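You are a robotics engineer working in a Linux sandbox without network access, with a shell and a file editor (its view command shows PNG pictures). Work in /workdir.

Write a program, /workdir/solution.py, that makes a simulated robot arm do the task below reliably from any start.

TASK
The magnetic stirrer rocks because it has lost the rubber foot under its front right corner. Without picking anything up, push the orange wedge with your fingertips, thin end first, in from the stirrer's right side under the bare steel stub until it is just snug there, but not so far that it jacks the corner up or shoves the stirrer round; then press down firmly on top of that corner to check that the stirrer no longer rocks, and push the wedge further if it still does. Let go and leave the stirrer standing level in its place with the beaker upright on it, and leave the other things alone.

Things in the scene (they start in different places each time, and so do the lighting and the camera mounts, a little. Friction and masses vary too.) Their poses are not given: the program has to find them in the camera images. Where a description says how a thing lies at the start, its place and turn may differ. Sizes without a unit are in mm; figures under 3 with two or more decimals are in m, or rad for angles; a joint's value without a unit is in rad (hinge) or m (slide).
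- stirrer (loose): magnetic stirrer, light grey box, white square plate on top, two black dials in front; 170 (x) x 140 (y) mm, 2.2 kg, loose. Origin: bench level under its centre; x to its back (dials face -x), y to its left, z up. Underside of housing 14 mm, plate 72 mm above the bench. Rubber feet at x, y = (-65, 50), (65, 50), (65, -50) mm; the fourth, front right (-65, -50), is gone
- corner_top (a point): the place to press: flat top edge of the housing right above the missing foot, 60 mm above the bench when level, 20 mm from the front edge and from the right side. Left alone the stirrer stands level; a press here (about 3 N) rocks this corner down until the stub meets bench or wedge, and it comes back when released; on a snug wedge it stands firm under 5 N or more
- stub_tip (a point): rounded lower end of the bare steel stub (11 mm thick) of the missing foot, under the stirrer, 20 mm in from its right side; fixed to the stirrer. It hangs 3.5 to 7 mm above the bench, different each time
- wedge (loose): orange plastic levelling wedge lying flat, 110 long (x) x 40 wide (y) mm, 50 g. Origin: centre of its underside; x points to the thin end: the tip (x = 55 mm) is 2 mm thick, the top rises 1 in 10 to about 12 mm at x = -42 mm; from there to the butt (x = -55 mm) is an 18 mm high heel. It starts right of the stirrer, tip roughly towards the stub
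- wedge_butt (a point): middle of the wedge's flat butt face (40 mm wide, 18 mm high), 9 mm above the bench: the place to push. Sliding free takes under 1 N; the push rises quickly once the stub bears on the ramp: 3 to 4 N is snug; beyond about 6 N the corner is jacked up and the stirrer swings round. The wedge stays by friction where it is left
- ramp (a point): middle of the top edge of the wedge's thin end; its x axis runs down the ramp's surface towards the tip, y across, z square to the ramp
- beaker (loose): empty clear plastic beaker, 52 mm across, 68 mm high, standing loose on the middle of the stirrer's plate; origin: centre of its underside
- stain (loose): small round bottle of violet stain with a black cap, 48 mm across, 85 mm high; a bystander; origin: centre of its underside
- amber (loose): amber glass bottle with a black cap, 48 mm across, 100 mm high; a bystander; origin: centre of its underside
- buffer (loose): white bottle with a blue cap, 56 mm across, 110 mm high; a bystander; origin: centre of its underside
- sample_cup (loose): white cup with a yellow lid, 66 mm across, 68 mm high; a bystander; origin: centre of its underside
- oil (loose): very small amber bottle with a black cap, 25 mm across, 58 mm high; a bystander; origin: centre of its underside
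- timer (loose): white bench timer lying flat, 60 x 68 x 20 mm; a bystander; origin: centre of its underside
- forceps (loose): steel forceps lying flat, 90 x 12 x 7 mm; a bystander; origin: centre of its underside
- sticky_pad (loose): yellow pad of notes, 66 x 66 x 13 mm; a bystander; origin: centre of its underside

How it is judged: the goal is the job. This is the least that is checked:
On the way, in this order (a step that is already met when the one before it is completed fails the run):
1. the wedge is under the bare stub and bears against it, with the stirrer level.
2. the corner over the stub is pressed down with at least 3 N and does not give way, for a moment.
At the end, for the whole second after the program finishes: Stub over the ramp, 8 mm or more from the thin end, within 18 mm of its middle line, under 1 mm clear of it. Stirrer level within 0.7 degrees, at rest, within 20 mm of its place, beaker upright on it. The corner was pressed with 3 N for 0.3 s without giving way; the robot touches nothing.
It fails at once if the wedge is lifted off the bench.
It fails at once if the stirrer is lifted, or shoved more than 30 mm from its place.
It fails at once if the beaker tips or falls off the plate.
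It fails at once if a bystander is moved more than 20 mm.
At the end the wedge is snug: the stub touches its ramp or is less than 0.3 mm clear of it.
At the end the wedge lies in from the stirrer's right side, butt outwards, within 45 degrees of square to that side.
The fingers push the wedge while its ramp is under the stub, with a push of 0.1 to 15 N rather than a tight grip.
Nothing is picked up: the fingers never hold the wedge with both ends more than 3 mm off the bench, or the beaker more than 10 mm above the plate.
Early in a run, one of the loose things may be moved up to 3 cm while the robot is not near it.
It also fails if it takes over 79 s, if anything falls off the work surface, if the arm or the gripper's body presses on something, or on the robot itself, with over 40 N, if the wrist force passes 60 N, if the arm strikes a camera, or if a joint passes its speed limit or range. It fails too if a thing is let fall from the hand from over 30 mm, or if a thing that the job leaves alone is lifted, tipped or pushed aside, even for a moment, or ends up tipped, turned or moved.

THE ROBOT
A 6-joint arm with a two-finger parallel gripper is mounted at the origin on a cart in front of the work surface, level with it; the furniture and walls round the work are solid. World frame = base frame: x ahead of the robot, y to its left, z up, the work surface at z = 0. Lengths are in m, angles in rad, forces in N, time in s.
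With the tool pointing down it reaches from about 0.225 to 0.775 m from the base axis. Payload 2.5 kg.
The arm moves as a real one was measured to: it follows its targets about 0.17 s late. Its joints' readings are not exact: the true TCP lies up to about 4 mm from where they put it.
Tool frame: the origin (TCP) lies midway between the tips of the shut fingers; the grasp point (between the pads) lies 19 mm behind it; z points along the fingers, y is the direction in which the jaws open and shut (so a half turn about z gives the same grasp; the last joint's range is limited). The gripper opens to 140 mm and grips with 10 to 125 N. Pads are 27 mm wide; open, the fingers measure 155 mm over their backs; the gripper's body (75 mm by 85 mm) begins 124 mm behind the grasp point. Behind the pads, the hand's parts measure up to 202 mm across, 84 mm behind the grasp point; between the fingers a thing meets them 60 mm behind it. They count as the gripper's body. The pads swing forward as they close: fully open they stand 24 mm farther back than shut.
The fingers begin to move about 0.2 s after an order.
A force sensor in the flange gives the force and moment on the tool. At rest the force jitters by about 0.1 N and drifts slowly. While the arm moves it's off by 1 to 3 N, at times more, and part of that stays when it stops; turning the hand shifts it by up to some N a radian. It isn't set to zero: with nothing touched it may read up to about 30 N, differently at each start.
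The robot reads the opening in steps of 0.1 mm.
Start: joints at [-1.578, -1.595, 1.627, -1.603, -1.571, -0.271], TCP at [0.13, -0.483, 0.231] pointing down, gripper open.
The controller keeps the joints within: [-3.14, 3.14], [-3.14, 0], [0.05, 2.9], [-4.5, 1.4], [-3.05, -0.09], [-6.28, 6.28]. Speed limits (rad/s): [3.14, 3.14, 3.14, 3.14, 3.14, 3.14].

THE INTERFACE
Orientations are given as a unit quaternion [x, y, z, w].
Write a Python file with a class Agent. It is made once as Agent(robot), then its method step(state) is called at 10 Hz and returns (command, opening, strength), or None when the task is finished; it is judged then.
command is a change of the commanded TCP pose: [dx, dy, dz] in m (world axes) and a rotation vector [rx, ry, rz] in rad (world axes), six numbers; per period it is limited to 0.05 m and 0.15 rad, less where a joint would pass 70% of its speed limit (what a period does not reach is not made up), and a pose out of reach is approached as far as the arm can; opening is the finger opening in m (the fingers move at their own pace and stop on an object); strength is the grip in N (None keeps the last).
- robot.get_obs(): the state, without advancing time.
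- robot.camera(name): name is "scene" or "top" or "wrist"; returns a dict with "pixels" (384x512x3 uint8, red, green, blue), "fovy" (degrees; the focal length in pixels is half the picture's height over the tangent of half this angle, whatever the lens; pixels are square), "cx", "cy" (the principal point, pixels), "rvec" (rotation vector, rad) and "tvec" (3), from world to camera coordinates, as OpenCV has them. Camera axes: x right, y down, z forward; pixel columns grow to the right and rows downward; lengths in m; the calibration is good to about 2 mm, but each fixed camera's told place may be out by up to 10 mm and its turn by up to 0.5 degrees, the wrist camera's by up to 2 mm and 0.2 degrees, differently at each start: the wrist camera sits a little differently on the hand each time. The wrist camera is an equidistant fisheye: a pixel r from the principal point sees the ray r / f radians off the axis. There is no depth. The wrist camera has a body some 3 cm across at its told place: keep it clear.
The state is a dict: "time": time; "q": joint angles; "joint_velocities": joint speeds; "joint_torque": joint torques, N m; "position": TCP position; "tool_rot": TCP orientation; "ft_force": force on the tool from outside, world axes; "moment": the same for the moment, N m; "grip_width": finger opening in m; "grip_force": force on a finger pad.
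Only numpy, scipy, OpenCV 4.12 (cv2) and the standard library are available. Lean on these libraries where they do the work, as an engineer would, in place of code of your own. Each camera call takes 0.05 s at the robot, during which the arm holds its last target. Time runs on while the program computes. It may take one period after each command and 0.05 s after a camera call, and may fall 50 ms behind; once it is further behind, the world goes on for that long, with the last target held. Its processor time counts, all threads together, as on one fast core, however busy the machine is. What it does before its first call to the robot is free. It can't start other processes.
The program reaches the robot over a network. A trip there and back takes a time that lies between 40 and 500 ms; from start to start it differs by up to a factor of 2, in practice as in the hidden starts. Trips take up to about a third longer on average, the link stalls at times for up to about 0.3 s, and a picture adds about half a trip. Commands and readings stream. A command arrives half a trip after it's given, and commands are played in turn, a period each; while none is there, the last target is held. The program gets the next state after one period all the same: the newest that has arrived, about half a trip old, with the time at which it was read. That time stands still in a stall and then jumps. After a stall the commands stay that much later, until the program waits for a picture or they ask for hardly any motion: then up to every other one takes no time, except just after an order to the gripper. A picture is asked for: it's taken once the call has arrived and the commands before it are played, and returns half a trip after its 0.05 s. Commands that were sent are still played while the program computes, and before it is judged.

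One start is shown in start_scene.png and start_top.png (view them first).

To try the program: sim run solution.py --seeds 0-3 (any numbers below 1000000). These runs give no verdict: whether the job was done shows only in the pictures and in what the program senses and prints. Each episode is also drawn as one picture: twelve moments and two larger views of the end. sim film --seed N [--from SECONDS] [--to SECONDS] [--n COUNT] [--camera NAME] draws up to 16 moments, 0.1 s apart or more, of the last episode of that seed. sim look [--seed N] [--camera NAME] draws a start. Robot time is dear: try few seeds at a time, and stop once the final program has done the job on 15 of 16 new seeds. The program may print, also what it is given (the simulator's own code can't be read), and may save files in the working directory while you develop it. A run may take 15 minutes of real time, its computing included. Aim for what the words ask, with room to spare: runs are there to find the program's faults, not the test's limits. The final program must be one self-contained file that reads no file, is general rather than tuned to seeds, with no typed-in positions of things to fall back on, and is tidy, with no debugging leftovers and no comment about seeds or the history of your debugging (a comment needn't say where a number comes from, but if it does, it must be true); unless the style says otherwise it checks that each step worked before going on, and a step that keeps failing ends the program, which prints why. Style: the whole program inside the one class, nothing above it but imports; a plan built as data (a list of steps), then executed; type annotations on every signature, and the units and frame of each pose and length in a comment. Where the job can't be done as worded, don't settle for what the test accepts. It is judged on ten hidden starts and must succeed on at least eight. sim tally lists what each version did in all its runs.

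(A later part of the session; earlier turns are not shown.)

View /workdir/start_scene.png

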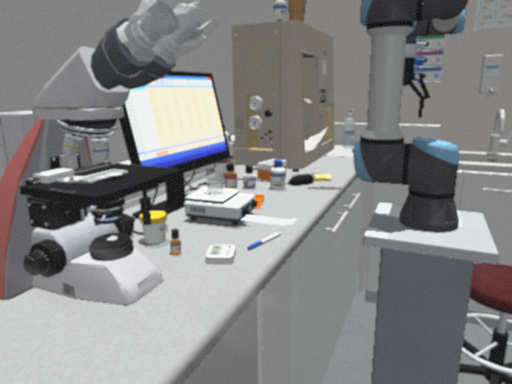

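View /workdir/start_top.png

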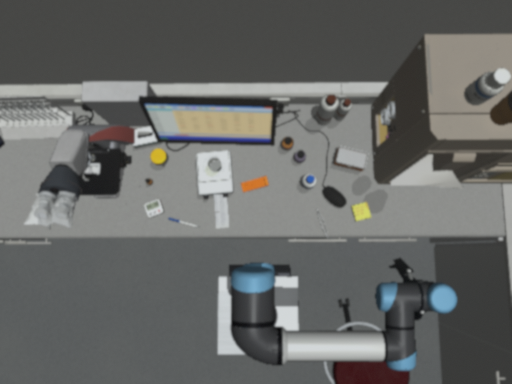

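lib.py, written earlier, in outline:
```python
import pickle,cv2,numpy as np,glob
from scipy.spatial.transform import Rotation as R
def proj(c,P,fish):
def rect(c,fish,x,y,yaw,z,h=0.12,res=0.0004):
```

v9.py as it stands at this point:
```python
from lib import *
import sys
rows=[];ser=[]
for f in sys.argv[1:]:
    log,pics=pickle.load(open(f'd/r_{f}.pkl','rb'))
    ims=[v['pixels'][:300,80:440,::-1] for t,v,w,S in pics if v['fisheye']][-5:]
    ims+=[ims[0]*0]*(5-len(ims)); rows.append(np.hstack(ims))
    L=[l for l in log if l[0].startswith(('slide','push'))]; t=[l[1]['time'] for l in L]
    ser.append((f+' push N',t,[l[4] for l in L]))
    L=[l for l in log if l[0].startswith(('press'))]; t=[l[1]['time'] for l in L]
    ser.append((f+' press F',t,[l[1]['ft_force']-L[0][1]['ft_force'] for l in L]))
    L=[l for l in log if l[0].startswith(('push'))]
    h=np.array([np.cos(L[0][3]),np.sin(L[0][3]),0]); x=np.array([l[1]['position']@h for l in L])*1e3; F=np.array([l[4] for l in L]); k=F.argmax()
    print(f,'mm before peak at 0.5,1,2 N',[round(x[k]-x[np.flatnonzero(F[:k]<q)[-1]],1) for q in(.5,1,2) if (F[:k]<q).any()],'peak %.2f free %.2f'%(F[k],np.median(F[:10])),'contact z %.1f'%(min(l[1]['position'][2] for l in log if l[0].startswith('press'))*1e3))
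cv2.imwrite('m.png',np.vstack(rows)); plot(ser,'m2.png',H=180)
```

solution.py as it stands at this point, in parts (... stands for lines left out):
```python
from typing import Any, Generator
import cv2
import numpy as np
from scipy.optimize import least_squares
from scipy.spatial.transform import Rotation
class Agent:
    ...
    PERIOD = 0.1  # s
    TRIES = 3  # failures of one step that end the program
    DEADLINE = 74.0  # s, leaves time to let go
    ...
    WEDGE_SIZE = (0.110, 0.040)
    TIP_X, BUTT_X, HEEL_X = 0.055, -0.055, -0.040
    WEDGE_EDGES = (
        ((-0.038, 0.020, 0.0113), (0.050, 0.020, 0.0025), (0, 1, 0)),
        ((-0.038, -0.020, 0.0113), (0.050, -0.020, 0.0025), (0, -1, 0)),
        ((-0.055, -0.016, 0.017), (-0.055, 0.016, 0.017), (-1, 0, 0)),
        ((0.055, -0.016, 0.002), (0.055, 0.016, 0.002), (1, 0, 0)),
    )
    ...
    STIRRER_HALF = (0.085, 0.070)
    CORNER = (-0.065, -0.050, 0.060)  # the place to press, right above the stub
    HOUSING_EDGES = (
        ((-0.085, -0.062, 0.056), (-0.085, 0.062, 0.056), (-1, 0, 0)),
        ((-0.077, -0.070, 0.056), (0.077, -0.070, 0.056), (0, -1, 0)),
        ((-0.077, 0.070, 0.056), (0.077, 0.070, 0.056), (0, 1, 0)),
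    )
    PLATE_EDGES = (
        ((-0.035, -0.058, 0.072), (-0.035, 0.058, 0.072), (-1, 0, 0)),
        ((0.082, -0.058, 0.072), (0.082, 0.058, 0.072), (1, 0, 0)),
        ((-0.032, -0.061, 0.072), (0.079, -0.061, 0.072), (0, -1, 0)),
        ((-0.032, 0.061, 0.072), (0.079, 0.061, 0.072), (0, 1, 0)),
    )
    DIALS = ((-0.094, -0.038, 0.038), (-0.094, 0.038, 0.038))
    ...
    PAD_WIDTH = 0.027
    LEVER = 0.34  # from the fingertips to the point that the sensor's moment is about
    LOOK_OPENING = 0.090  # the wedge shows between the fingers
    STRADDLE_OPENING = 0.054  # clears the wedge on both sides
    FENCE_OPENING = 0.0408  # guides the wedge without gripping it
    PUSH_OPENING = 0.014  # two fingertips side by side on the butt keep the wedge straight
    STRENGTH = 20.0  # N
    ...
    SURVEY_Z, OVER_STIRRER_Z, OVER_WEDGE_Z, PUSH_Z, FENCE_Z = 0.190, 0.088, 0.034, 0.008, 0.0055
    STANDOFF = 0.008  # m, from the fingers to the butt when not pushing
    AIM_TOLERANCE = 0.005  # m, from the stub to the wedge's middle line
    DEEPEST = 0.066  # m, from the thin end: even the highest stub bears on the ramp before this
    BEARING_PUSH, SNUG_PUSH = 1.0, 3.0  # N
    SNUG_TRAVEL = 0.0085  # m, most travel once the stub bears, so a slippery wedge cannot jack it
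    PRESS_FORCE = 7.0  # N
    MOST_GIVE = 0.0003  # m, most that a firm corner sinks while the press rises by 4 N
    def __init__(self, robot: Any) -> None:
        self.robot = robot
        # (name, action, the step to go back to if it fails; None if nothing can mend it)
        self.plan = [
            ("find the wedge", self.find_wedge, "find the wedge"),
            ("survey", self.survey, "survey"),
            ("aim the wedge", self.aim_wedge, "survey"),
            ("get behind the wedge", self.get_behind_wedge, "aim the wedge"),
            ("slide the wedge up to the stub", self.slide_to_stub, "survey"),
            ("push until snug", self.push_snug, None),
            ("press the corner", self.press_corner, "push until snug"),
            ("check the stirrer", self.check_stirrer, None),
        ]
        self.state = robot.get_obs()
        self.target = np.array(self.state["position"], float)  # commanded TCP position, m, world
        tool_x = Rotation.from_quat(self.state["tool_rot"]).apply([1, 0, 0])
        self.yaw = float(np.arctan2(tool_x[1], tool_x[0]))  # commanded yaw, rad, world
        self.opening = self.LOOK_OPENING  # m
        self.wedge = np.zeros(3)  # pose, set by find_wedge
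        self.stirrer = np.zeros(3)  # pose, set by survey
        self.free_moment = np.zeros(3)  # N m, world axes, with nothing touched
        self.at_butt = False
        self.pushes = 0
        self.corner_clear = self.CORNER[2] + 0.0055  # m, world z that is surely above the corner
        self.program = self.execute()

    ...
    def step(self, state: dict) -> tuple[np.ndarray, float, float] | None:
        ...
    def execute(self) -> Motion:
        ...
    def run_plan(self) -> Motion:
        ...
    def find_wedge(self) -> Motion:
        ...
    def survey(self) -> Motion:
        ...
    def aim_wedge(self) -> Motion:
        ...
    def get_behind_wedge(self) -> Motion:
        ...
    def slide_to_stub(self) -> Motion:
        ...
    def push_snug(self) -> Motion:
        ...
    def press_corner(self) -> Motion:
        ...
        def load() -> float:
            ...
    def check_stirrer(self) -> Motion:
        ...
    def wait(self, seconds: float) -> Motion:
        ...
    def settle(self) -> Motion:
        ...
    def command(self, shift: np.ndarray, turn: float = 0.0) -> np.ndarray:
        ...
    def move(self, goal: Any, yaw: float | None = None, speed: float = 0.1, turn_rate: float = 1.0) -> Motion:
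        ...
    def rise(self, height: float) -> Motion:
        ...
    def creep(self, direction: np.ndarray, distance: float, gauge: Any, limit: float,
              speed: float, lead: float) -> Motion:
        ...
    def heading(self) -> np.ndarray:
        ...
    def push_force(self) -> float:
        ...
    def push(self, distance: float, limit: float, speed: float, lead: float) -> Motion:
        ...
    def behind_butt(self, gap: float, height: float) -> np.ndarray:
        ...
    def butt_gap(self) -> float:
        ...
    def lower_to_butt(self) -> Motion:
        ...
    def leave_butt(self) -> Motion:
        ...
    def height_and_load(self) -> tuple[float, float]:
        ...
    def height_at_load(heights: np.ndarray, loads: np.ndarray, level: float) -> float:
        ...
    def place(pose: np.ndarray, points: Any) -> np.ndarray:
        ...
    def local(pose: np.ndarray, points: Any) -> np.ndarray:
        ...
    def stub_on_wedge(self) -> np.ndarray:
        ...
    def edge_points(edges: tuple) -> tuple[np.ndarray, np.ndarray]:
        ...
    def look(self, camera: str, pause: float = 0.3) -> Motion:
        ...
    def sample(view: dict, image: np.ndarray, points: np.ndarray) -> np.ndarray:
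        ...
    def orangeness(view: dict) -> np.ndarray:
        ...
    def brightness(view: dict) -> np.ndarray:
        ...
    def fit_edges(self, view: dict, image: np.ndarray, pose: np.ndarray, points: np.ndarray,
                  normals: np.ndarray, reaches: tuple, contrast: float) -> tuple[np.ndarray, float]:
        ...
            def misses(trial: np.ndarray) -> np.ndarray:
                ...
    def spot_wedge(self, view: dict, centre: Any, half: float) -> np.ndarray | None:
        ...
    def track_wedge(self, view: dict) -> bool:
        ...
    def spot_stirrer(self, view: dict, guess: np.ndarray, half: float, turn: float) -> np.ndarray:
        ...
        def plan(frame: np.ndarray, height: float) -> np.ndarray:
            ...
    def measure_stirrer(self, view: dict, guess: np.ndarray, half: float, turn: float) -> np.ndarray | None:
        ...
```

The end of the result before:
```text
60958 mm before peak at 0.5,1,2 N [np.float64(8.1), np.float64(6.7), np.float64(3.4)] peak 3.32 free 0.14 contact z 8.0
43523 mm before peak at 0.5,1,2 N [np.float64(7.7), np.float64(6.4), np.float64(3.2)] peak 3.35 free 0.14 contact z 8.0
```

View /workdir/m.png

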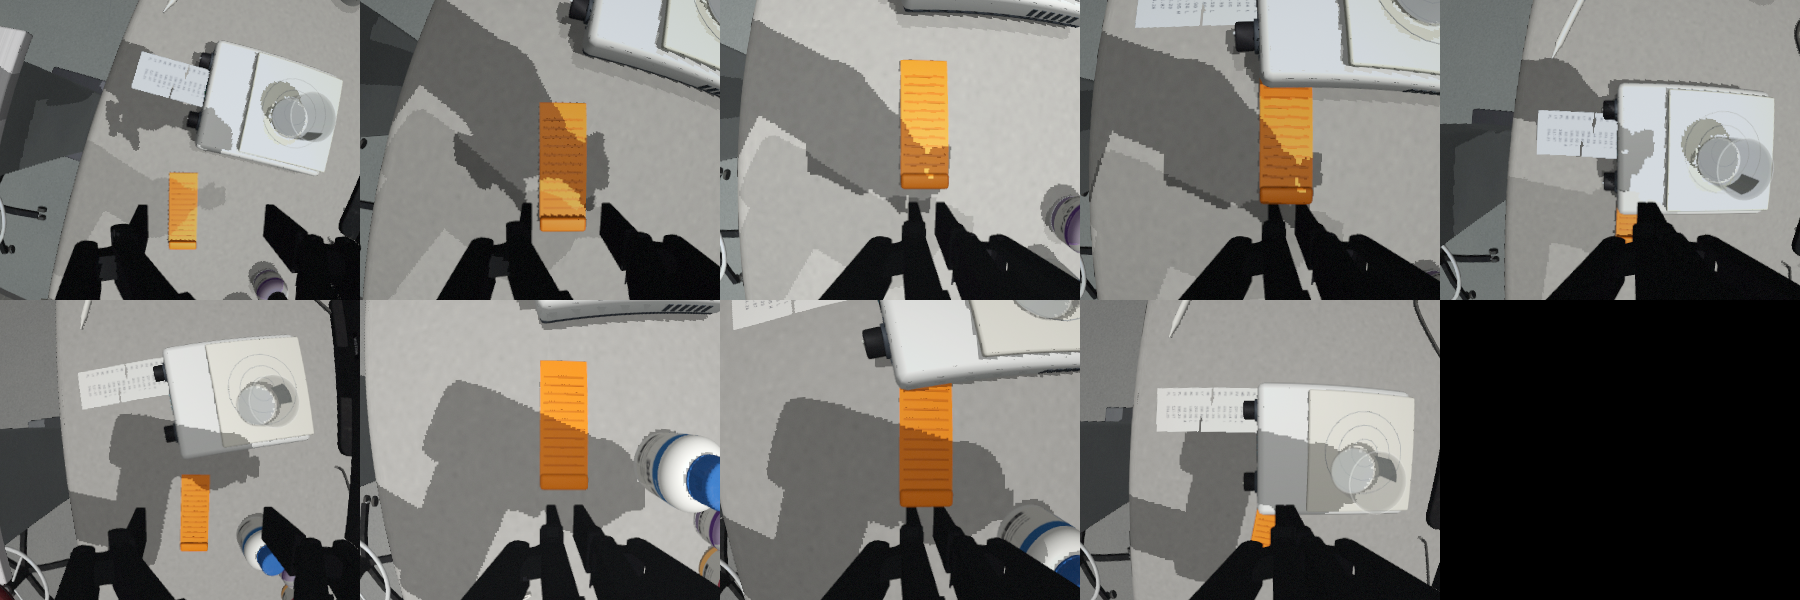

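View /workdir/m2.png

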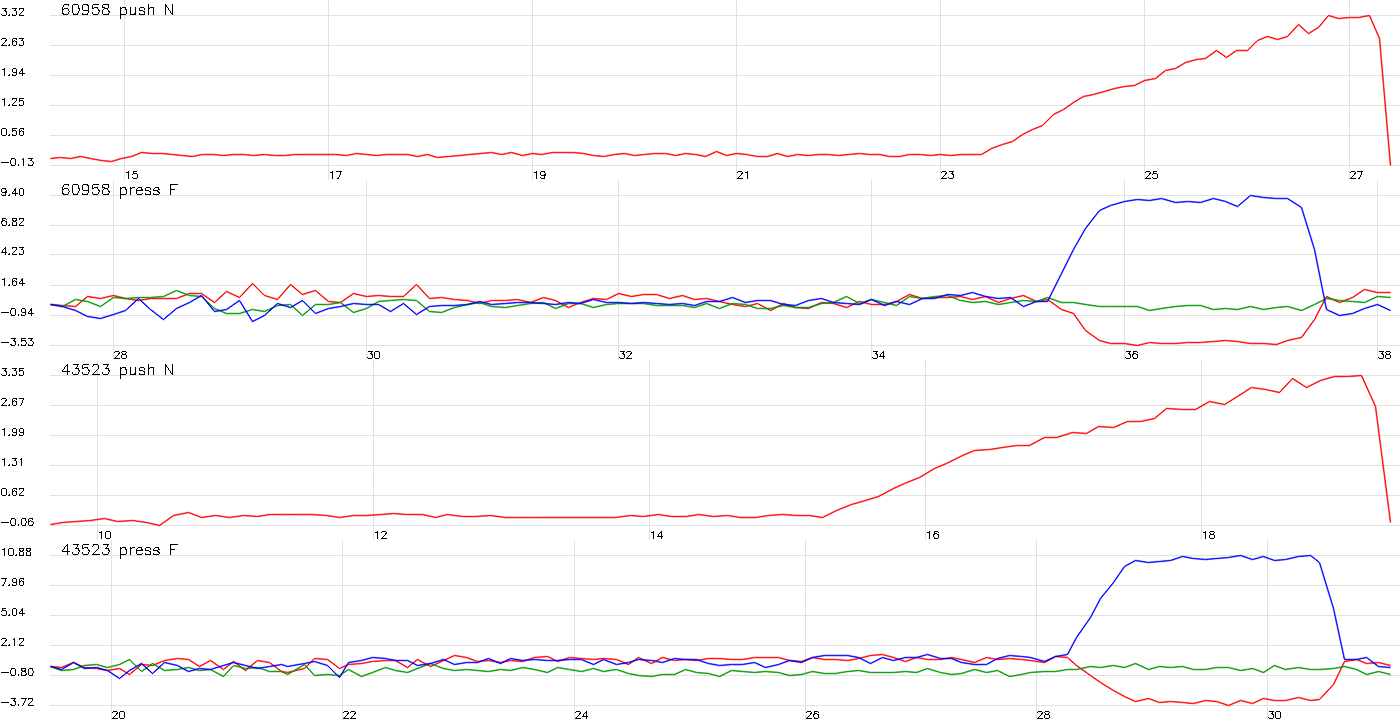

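```bash
cd /workdir; cat > v10.py <<'E'
from lib import *
import sys
from solution import Agent
a=Agent.__new__(Agent); rows=[]
np.set_printoptions(precision=1,suppress=True)
def draw(im,v,pose,E,col):
    for p in proj(v,a.place(pose,a.edge_points(E)[0][::2]),1): cv2.circle(im,tuple(np.round(p).astype(int)),0,col,-1)
for f in sys.argv[1:]:
    log,pics=pickle.load(open(f'd/r_{f}.pkl','rb'))
    S=pics[-1][3]; ims=[]; out=''
    for i,(t,v,w,_) in enumerate(pics):
        if not t.startswith(('survey','slide','check','get')): continue
        im=v['pixels'][...,::-1].copy(); a.stirrer=S; a.wedge=pics[min(i+1,len(pics)-1)][2] if t=='survey' else w
        if not t.startswith('check'): ok=a.track_wedge(v); draw(im,v,a.wedge,a.WEDGE_EDGES,(255,0,0))
        if not t.startswith('get'):
            P,N=a.edge_points(a.HOUSING_EDGES+a.PLATE_EDGES)
            s2,sup=a.fit_edges(v,a.brightness(v),a.spot_stirrer(v,S,.04,.07),P,N,(.004,.003,.002,.002),.04)
            out+=' | %s %s %.1fdeg sup %.2f'%(t[:5],(s2-S)[:2]*1e3,np.degrees(s2[2]-S[2]),sup)
        draw(im,v,S,a.HOUSING_EDGES+a.PLATE_EDGES,(0,0,255)); ims.append(im[:270,80:460])
    ims=(ims+[ims[0]*0]*4)[:4]; rows.append(np.hstack(ims)); print(f,out)
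    L=[l for l in log if l[0].startswith(('push'))]
    if not L: continue
    h=np.array([np.cos(L[0][3]),np.sin(L[0][3]),0]); x=np.array([l[1]['position']@h for l in L])*1e3; F=np.array([l[4] for l in L]); k=F.argmax()
    zs=[l[1]['position'][2] for l in log if l[0].startswith('press')]
    print('    mm before peak at 0.5,1,2 N',np.array([x[k]-x[np.flatnonzero(F[:k]<q)[-1]] for q in(.5,1,2) if (F[:k]<q).any()]),'peak %.2f free %.2f'%(F[k],np.median(F[:10])),'contact z %.1f'%(min(zs[30:]+[1])*1e3))
cv2.imwrite('m.png',np.vstack(rows))
E
sim run dev.py --seeds 20,22,23,25,27,48 | tee o.txt | grep -v 'find the wedge'; python3 v10.py 43523 $(grep -o 'r_[0-9]*' o.txt | cut -c3-)
```

View /workdir/m.png

```text
seed 20: ran (45.23 s, 0.41 s of it while the program computed)
  peaks (forces smoothed over 0.04 s; joint_speed as a share of its limit): {'wrist_N': 10.66, 'joint_speed': 0.26}
  printed:
      [0.0-4.0] survey stub_on_wedge [110.3 -20.9] w [ 0.4779 -0.0053  1.802 ] S [0.5296 0.1662 0.153 ]
      [4.0-11.3] aim the wedge stub_on_wedge [111.9   0. ] w [ 0.4839 -0.0045  1.6681] S [0.5296 0.1662 0.153 ]
      [11.3-14.9] get behind the wedge stub_on_wedge [111.8  -0.8] w [ 0.4835 -0.0045  1.6723] S [0.5296 0.1662 0.153 ]
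      [14.9-19.0] slide the wedge up to the stub stub_on_wedge [51.6 -0.8] w [0.4774 0.0554 1.6718] S [0.5296 0.1662 0.153 ]
    Pushed with 3.1 N; the stub is 31 mm up the ramp.
      [19.0-29.3] push until snug stub_on_wedge [23.7 -0.8] w [0.4746 0.0831 1.6718] S [0.5296 0.1662 0.153 ]
    Pressed with 9.4 N; the corner gave 0.14 mm.
      [29.3-41.7] press the corner stub_on_wedge [23.7 -0.8] w [0.4746 0.0831 1.6718] S [0.5296 0.1662 0.153 ]
      [41.7-42.7] check the stirrer stub_on_wedge [23.7 -0.8] w [0.4746 0.0831 1.6718] S [0.5296 0.1662 0.153 ]
    Done: the wedge is snug and the corner stands firm.
    /workdir/d/r_64226.pkl
seed 22: ran (39.14 s, 0.44 s of it while the program computed)
  peaks (forces smoothed over 0.04 s; joint_speed as a share of its limit): {'wrist_N': 10.46, 'joint_speed': 0.25}
  printed:
      [0.0-3.5] survey stub_on_wedge [85.3 31. ] w [ 0.5262 -0.0379  1.5672] S [0.5508 0.1081 0.1742]
      [3.5-10.9] aim the wedge stub_on_wedge [90.8 -0. ] w [ 0.5172 -0.0407  1.812 ] S [0.5508 0.1081 0.1742]
      [10.9-14.1] get behind the wedge stub_on_wedge [90.8  0.1] w [ 0.5172 -0.0406  1.8112] S [0.5508 0.1081 0.1742]
      [14.1-16.9] slide the wedge up to the stub stub_on_wedge [67.2  0.1] w [ 0.5116 -0.0177  1.8115] S [0.5508 0.1081 0.1742]
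    Pushed with 3.0 N; the stub is 29 mm up the ramp.
      [16.9-25.1] push until snug stub_on_wedge [25.6  0.1] w [0.5017 0.0227 1.8115] S [0.5508 0.1081 0.1742]
    Pressed with 9.7 N; the corner gave 0.14 mm.
      [25.1-36.0] press the corner stub_on_wedge [25.6  0.1] w [0.5017 0.0227 1.8115] S [0.5508 0.1081 0.1742]
      [36.0-36.9] check the stirrer stub_on_wedge [25.6  0.1] w [0.5017 0.0227 1.8115] S [0.5508 0.1081 0.1742]
    Done: the wedge is snug and the corner stands firm.
    /workdir/d/r_23090.pkl
seed 23: ran (37.73 s, 0.53 s of it while the program computed)
  peaks (forces smoothed over 0.04 s; joint_speed as a share of its limit): {'wrist_N': 11.87, 'joint_speed': 0.26}
  printed:
      [0.0-3.8] survey stub_on_wedge [109.7   1.1] w [ 0.4415 -0.0217  1.724 ] S [0.485  0.141  0.0695]
      [3.8-3.8] aim the wedge stub_on_wedge [109.7   1.1] w [ 0.4415 -0.0217  1.724 ] S [0.485  0.141  0.0695]
      [3.8-9.4] get behind the wedge stub_on_wedge [110.    1.9] w [ 0.4426 -0.0218  1.7268] S [0.485  0.141  0.0695]
      [9.4-13.1] slide the wedge up to the stub stub_on_wedge [52.6  1.8] w [0.4337 0.0349 1.7275] S [0.485  0.141  0.0695]
    Pushed with 3.2 N; the stub is 39 mm up the ramp.
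      [13.1-23.4] push until snug stub_on_wedge [16.2  1.8] w [0.428  0.0709 1.7275] S [0.485  0.141  0.0695]
    Pressed with 11.0 N; the corner gave 0.13 mm.
      [23.4-34.5] press the corner stub_on_wedge [16.2  1.8] w [0.428  0.0709 1.7275] S [0.485  0.141  0.0695]
      [34.5-35.5] check the stirrer stub_on_wedge [16.2  1.8] w [0.428  0.0709 1.7275] S [0.485  0.141  0.0695]
    Done: the wedge is snug and the corner stands firm.
    /workdir/d/r_76324.pkl
seed 25: ran (40.9 s, 0.44 s of it while the program computed)
  peaks (forces smoothed over 0.04 s; joint_speed as a share of its limit): {'wrist_N': 9.2, 'joint_speed': 0.28}
  printed:
      [0.0-3.7] survey stub_on_wedge [93.7  6.4] w [0.5005 0.0372 1.6461] S [0.5385 0.194  0.2375]
      [3.7-10.3] aim the wedge stub_on_wedge [95. -0.] w [0.4996 0.036  1.7022] S [0.5385 0.194  0.2375]
      [10.3-13.7] get behind the wedge stub_on_wedge [94.7 -1.4] w [0.4979 0.0361 1.6999] S [0.5385 0.194  0.2375]
      [13.7-16.7] slide the wedge up to the stub stub_on_wedge [52.3 -1.4] w [0.4924 0.0781 1.6996] S [0.5385 0.194  0.2375]
    Pushed with 3.3 N; the stub is 32 mm up the ramp.
      [16.7-26.0] push until snug stub_on_wedge [22.7 -1.4] w [0.4886 0.1074 1.6996] S [0.5385 0.194  0.2375]
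    Pressed with 9.1 N; the corner gave 0.13 mm.
      [26.0-37.6] press the corner stub_on_wedge [22.7 -1.4] w [0.4886 0.1074 1.6996] S [0.5385 0.194  0.2375]
      [37.6-38.5] check the stirrer stub_on_wedge [22.7 -1.4] w [0.4886 0.1074 1.6996] S [0.5385 0.194  0.2375]
    Done: the wedge is snug and the corner stands firm.
    /workdir/d/r_9522.pkl
seed 27: ran (42.98 s, 0.44 s of it while the program computed)
  peaks (forces smoothed over 0.04 s; joint_speed as a share of its limit): {'wrist_N': 10.0, 'joint_speed': 0.24}
  printed:
      [0.0-3.7] survey stub_on_wedge [112.9  18. ] w [ 0.4948 -0.0572  1.6014] S [0.5322 0.1122 0.1151]
      [3.7-10.3] aim the wedge stub_on_wedge [114.8   0. ] w [ 0.4904 -0.0585  1.7203] S [0.5322 0.1122 0.1151]
      [10.3-13.5] get behind the wedge stub_on_wedge [115.    1.2] w [ 0.4915 -0.0585  1.7187] S [0.5322 0.1122 0.1151]
      [13.5-17.5] slide the wedge up to the stub stub_on_wedge [51.1  1.1] w [0.4821 0.0046 1.7199] S [0.5322 0.1122 0.1151]
    Pushed with 3.1 N; the stub is 46 mm up the ramp.
      [17.5-28.9] push until snug stub_on_wedge [9.  1.2] w [0.4758 0.0464 1.7199] S [0.5322 0.1122 0.1151]
    Pressed with 9.5 N; the corner gave 0.13 mm.
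      [28.9-39.7] press the corner stub_on_wedge [9.  1.2] w [0.4758 0.0464 1.7199] S [0.5322 0.1122 0.1151]
      [39.7-40.7] check the stirrer stub_on_wedge [9.  1.2] w [0.4758 0.0464 1.7199] S [0.5322 0.1122 0.1151]
    Done: the wedge is snug and the corner stands firm.
    /workdir/d/r_15247.pkl
seed 48: ran (38.52 s, 0.49 s of it while the program computed)
  peaks (forces smoothed over 0.04 s; joint_speed as a share of its limit): {'wrist_N': 9.42, 'joint_speed': 0.31}
  printed:
      [0.0-3.9] survey stub_on_wedge [97.6 -0.2] w [0.5231 0.1328 1.8687] S [0.5494 0.2872 0.1845]
      [3.9-3.9] aim the wedge stub_on_wedge [97.6 -0.2] w [0.5231 0.1328 1.8687] S [0.5494 0.2872 0.1845]
      [3.9-9.7] get behind the wedge stub_on_wedge [99.   1.3] w [0.5244 0.1318 1.8623] S [0.5494 0.2872 0.1845]
      [9.7-13.0] slide the wedge up to the stub stub_on_wedge [61.   1.6] w [0.5138 0.1683 1.8641] S [0.5494 0.2872 0.1845]
    Pushed with 3.2 N; the stub is 37 mm up the ramp.
      [13.0-23.8] push until snug stub_on_wedge [18.1  1.7] w [0.5015 0.2093 1.8641] S [0.5494 0.2872 0.1845]
    Pressed with 8.8 N; the corner gave 0.15 mm.
      [23.8-35.0] press the corner stub_on_wedge [18.1  1.7] w [0.5015 0.2093 1.8641] S [0.5494 0.2872 0.1845]
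      [35.0-36.0] check the stirrer stub_on_wedge [18.1  1.7] w [0.5015 0.2093 1.8641] S [0.5494 0.2872 0.1845]
    Done: the wedge is snug and the corner stands firm.
    /workdir/d/r_30067.pkl
seed 20 drawn, picture: /workdir/pics/film_12_20.png
seed 22 drawn, picture: /workdir/pics/film_12_22.png
seed 23 drawn, picture: /workdir/pics/film_12_23.png
seed 25 drawn, picture: /workdir/pics/film_12_25.png
seed 27 drawn, picture: /workdir/pics/film_12_27.png
seed 48 drawn, picture: /workdir/pics/film_12_48.png
6 run
43523  | surve [0. 0.] 0.0deg sup 0.74 | slide [ 0.6 -1.7] -0.5deg sup 0.92 | check [-0.  -1.7] 0.3deg sup 0.75
    mm before peak at 0.5,1,2 N [7.7 6.4 3.2] peak 3.35 free 0.14 contact z 59.6
64226  | surve [0. 0.] -0.0deg sup 0.78 | slide [ 0.1 -2.4] 1.3deg sup 0.82 | check [-0.1  0.1] -0.0deg sup 0.72
    mm before peak at 0.5,1,2 N [10.   7.7  3.9] peak 3.22 free 0.13 contact z 59.8
23090  | surve [ 0. -0.] 0.0deg sup 0.72 | slide [ 0.  -2.8] -0.1deg sup 0.86 | check [-0.1 -2.7] 0.7deg sup 0.80
    mm before peak at 0.5,1,2 N [8.9 6.4 3.6] peak 3.21 free 0.17 contact z 59.7
76324  | surve [ 0. -0.] 0.0deg sup 0.75 | slide [1.2 0. ] -1.6deg sup 0.82 | check [-0.6 -0.4] -0.1deg sup 0.86
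    mm before peak at 0.5,1,2 N [9.1 7.2 3.5] peak 3.26 free 0.09 contact z 59.5
9522  | surve [-0.  0.] 0.0deg sup 0.74 | slide [ 1.2 -1.8] -0.6deg sup 0.96 | check [ 0.3 -2.3] -0.0deg sup 0.79
    mm before peak at 0.5,1,2 N [8.5 6.7 3.7] peak 3.35 free 0.11 contact z 59.9
15247  | surve [0. 0.] -0.0deg sup 0.72 | slide [-0.4 -1.5] -0.6deg sup 0.92 | check [-0.7 -0.9] 0.0deg sup 0.72
    mm before peak at 0.5,1,2 N [8.1 6.6 3.8] peak 3.34 free 0.25 contact z 59.6
30067  | surve [ 0. -0.] -0.0deg sup 0.74 | slide [ 0.8 -2.3] -0.3deg sup 0.94 | check [ 0.1 -1.8] 0.3deg sup 0.73
    mm before peak at 0.5,1,2 N [9.3 7.3 3.9] peak 3.21 free 0.06 contact z 60.2
```

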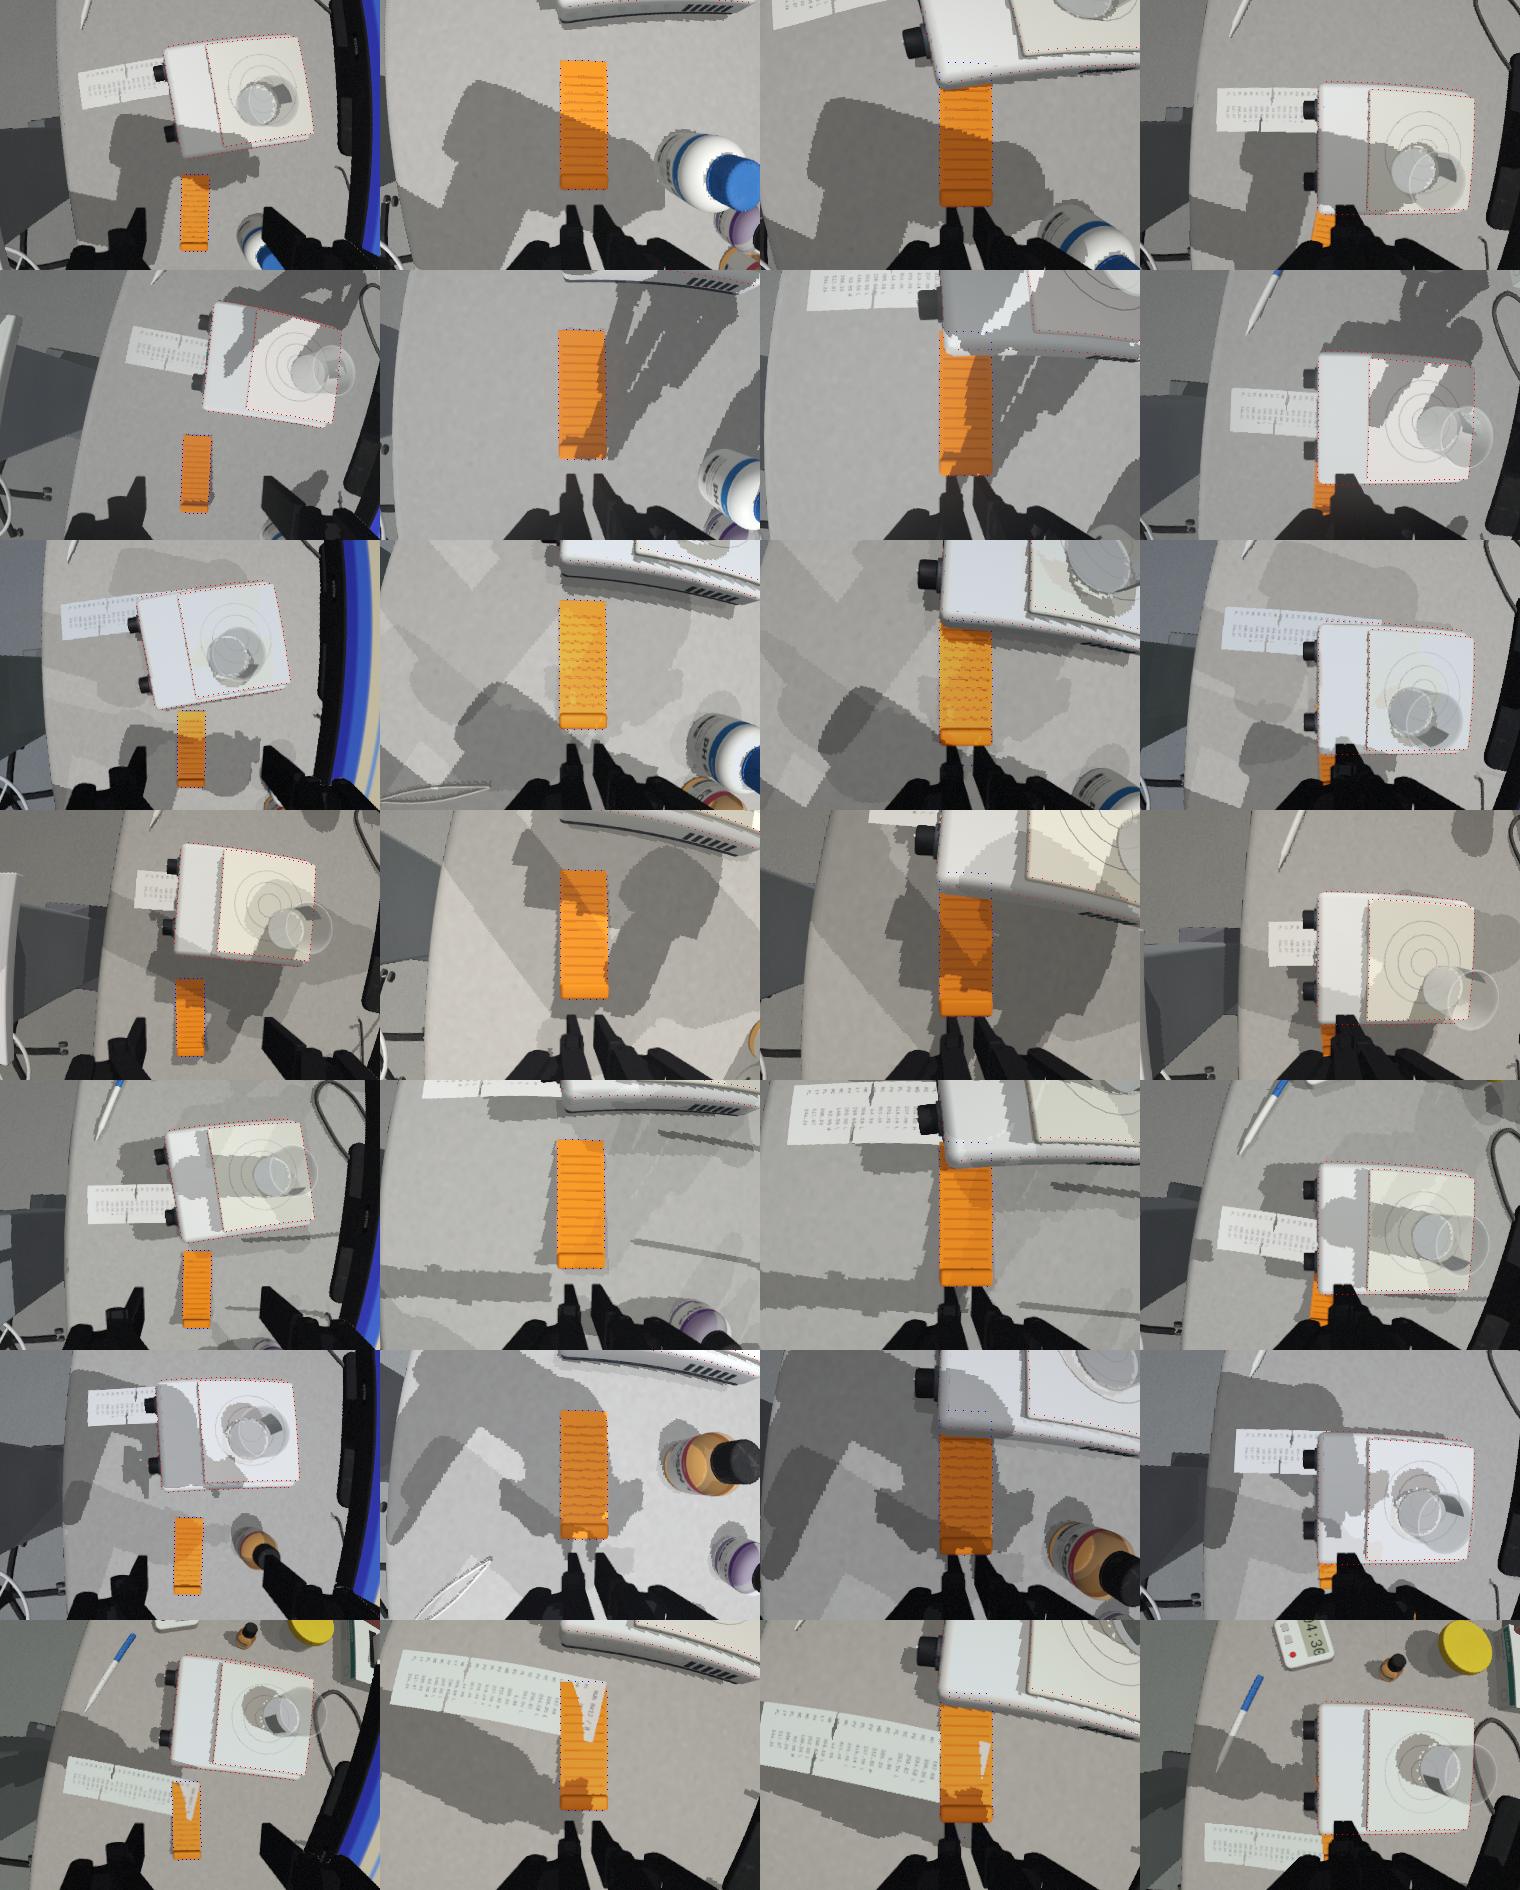

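```bash
cd /workdir; cat > v11.py <<'E'
from lib import *
ims=[]
for f,i in (('43523',2),('15247',2)):
    log,pics=pickle.load(open(f'd/r_{f}.pkl','rb'))
    t,v,w,S=pics[i]; print(t,w)
    for z in (.11 if f=='43523' else .1,.06):
        im=rect(v,1,w[0],w[1],w[2]-np.pi/2,z,h=.15,res=.0006667)
        for k in range(0,450,30): cv2.line(im,(k+15,0),(k+15,450),(0,0,255) if k==210 else (200,200,200))
        ims.append(im[:450,:450])
cv2.imwrite('m.png',np.hstack(ims))
E
python3 v11.py; sim film --seed 27 --from 6 --to 11 --n 6 --camera wrist
```

View /workdir/m.png

```text
get behind the wedge [ 0.48873715 -0.04002456  1.48766807]
aim the wedge [ 0.49479617 -0.05723425  1.6013609 ]
picture: /workdir/pics/part_0_27.png
```

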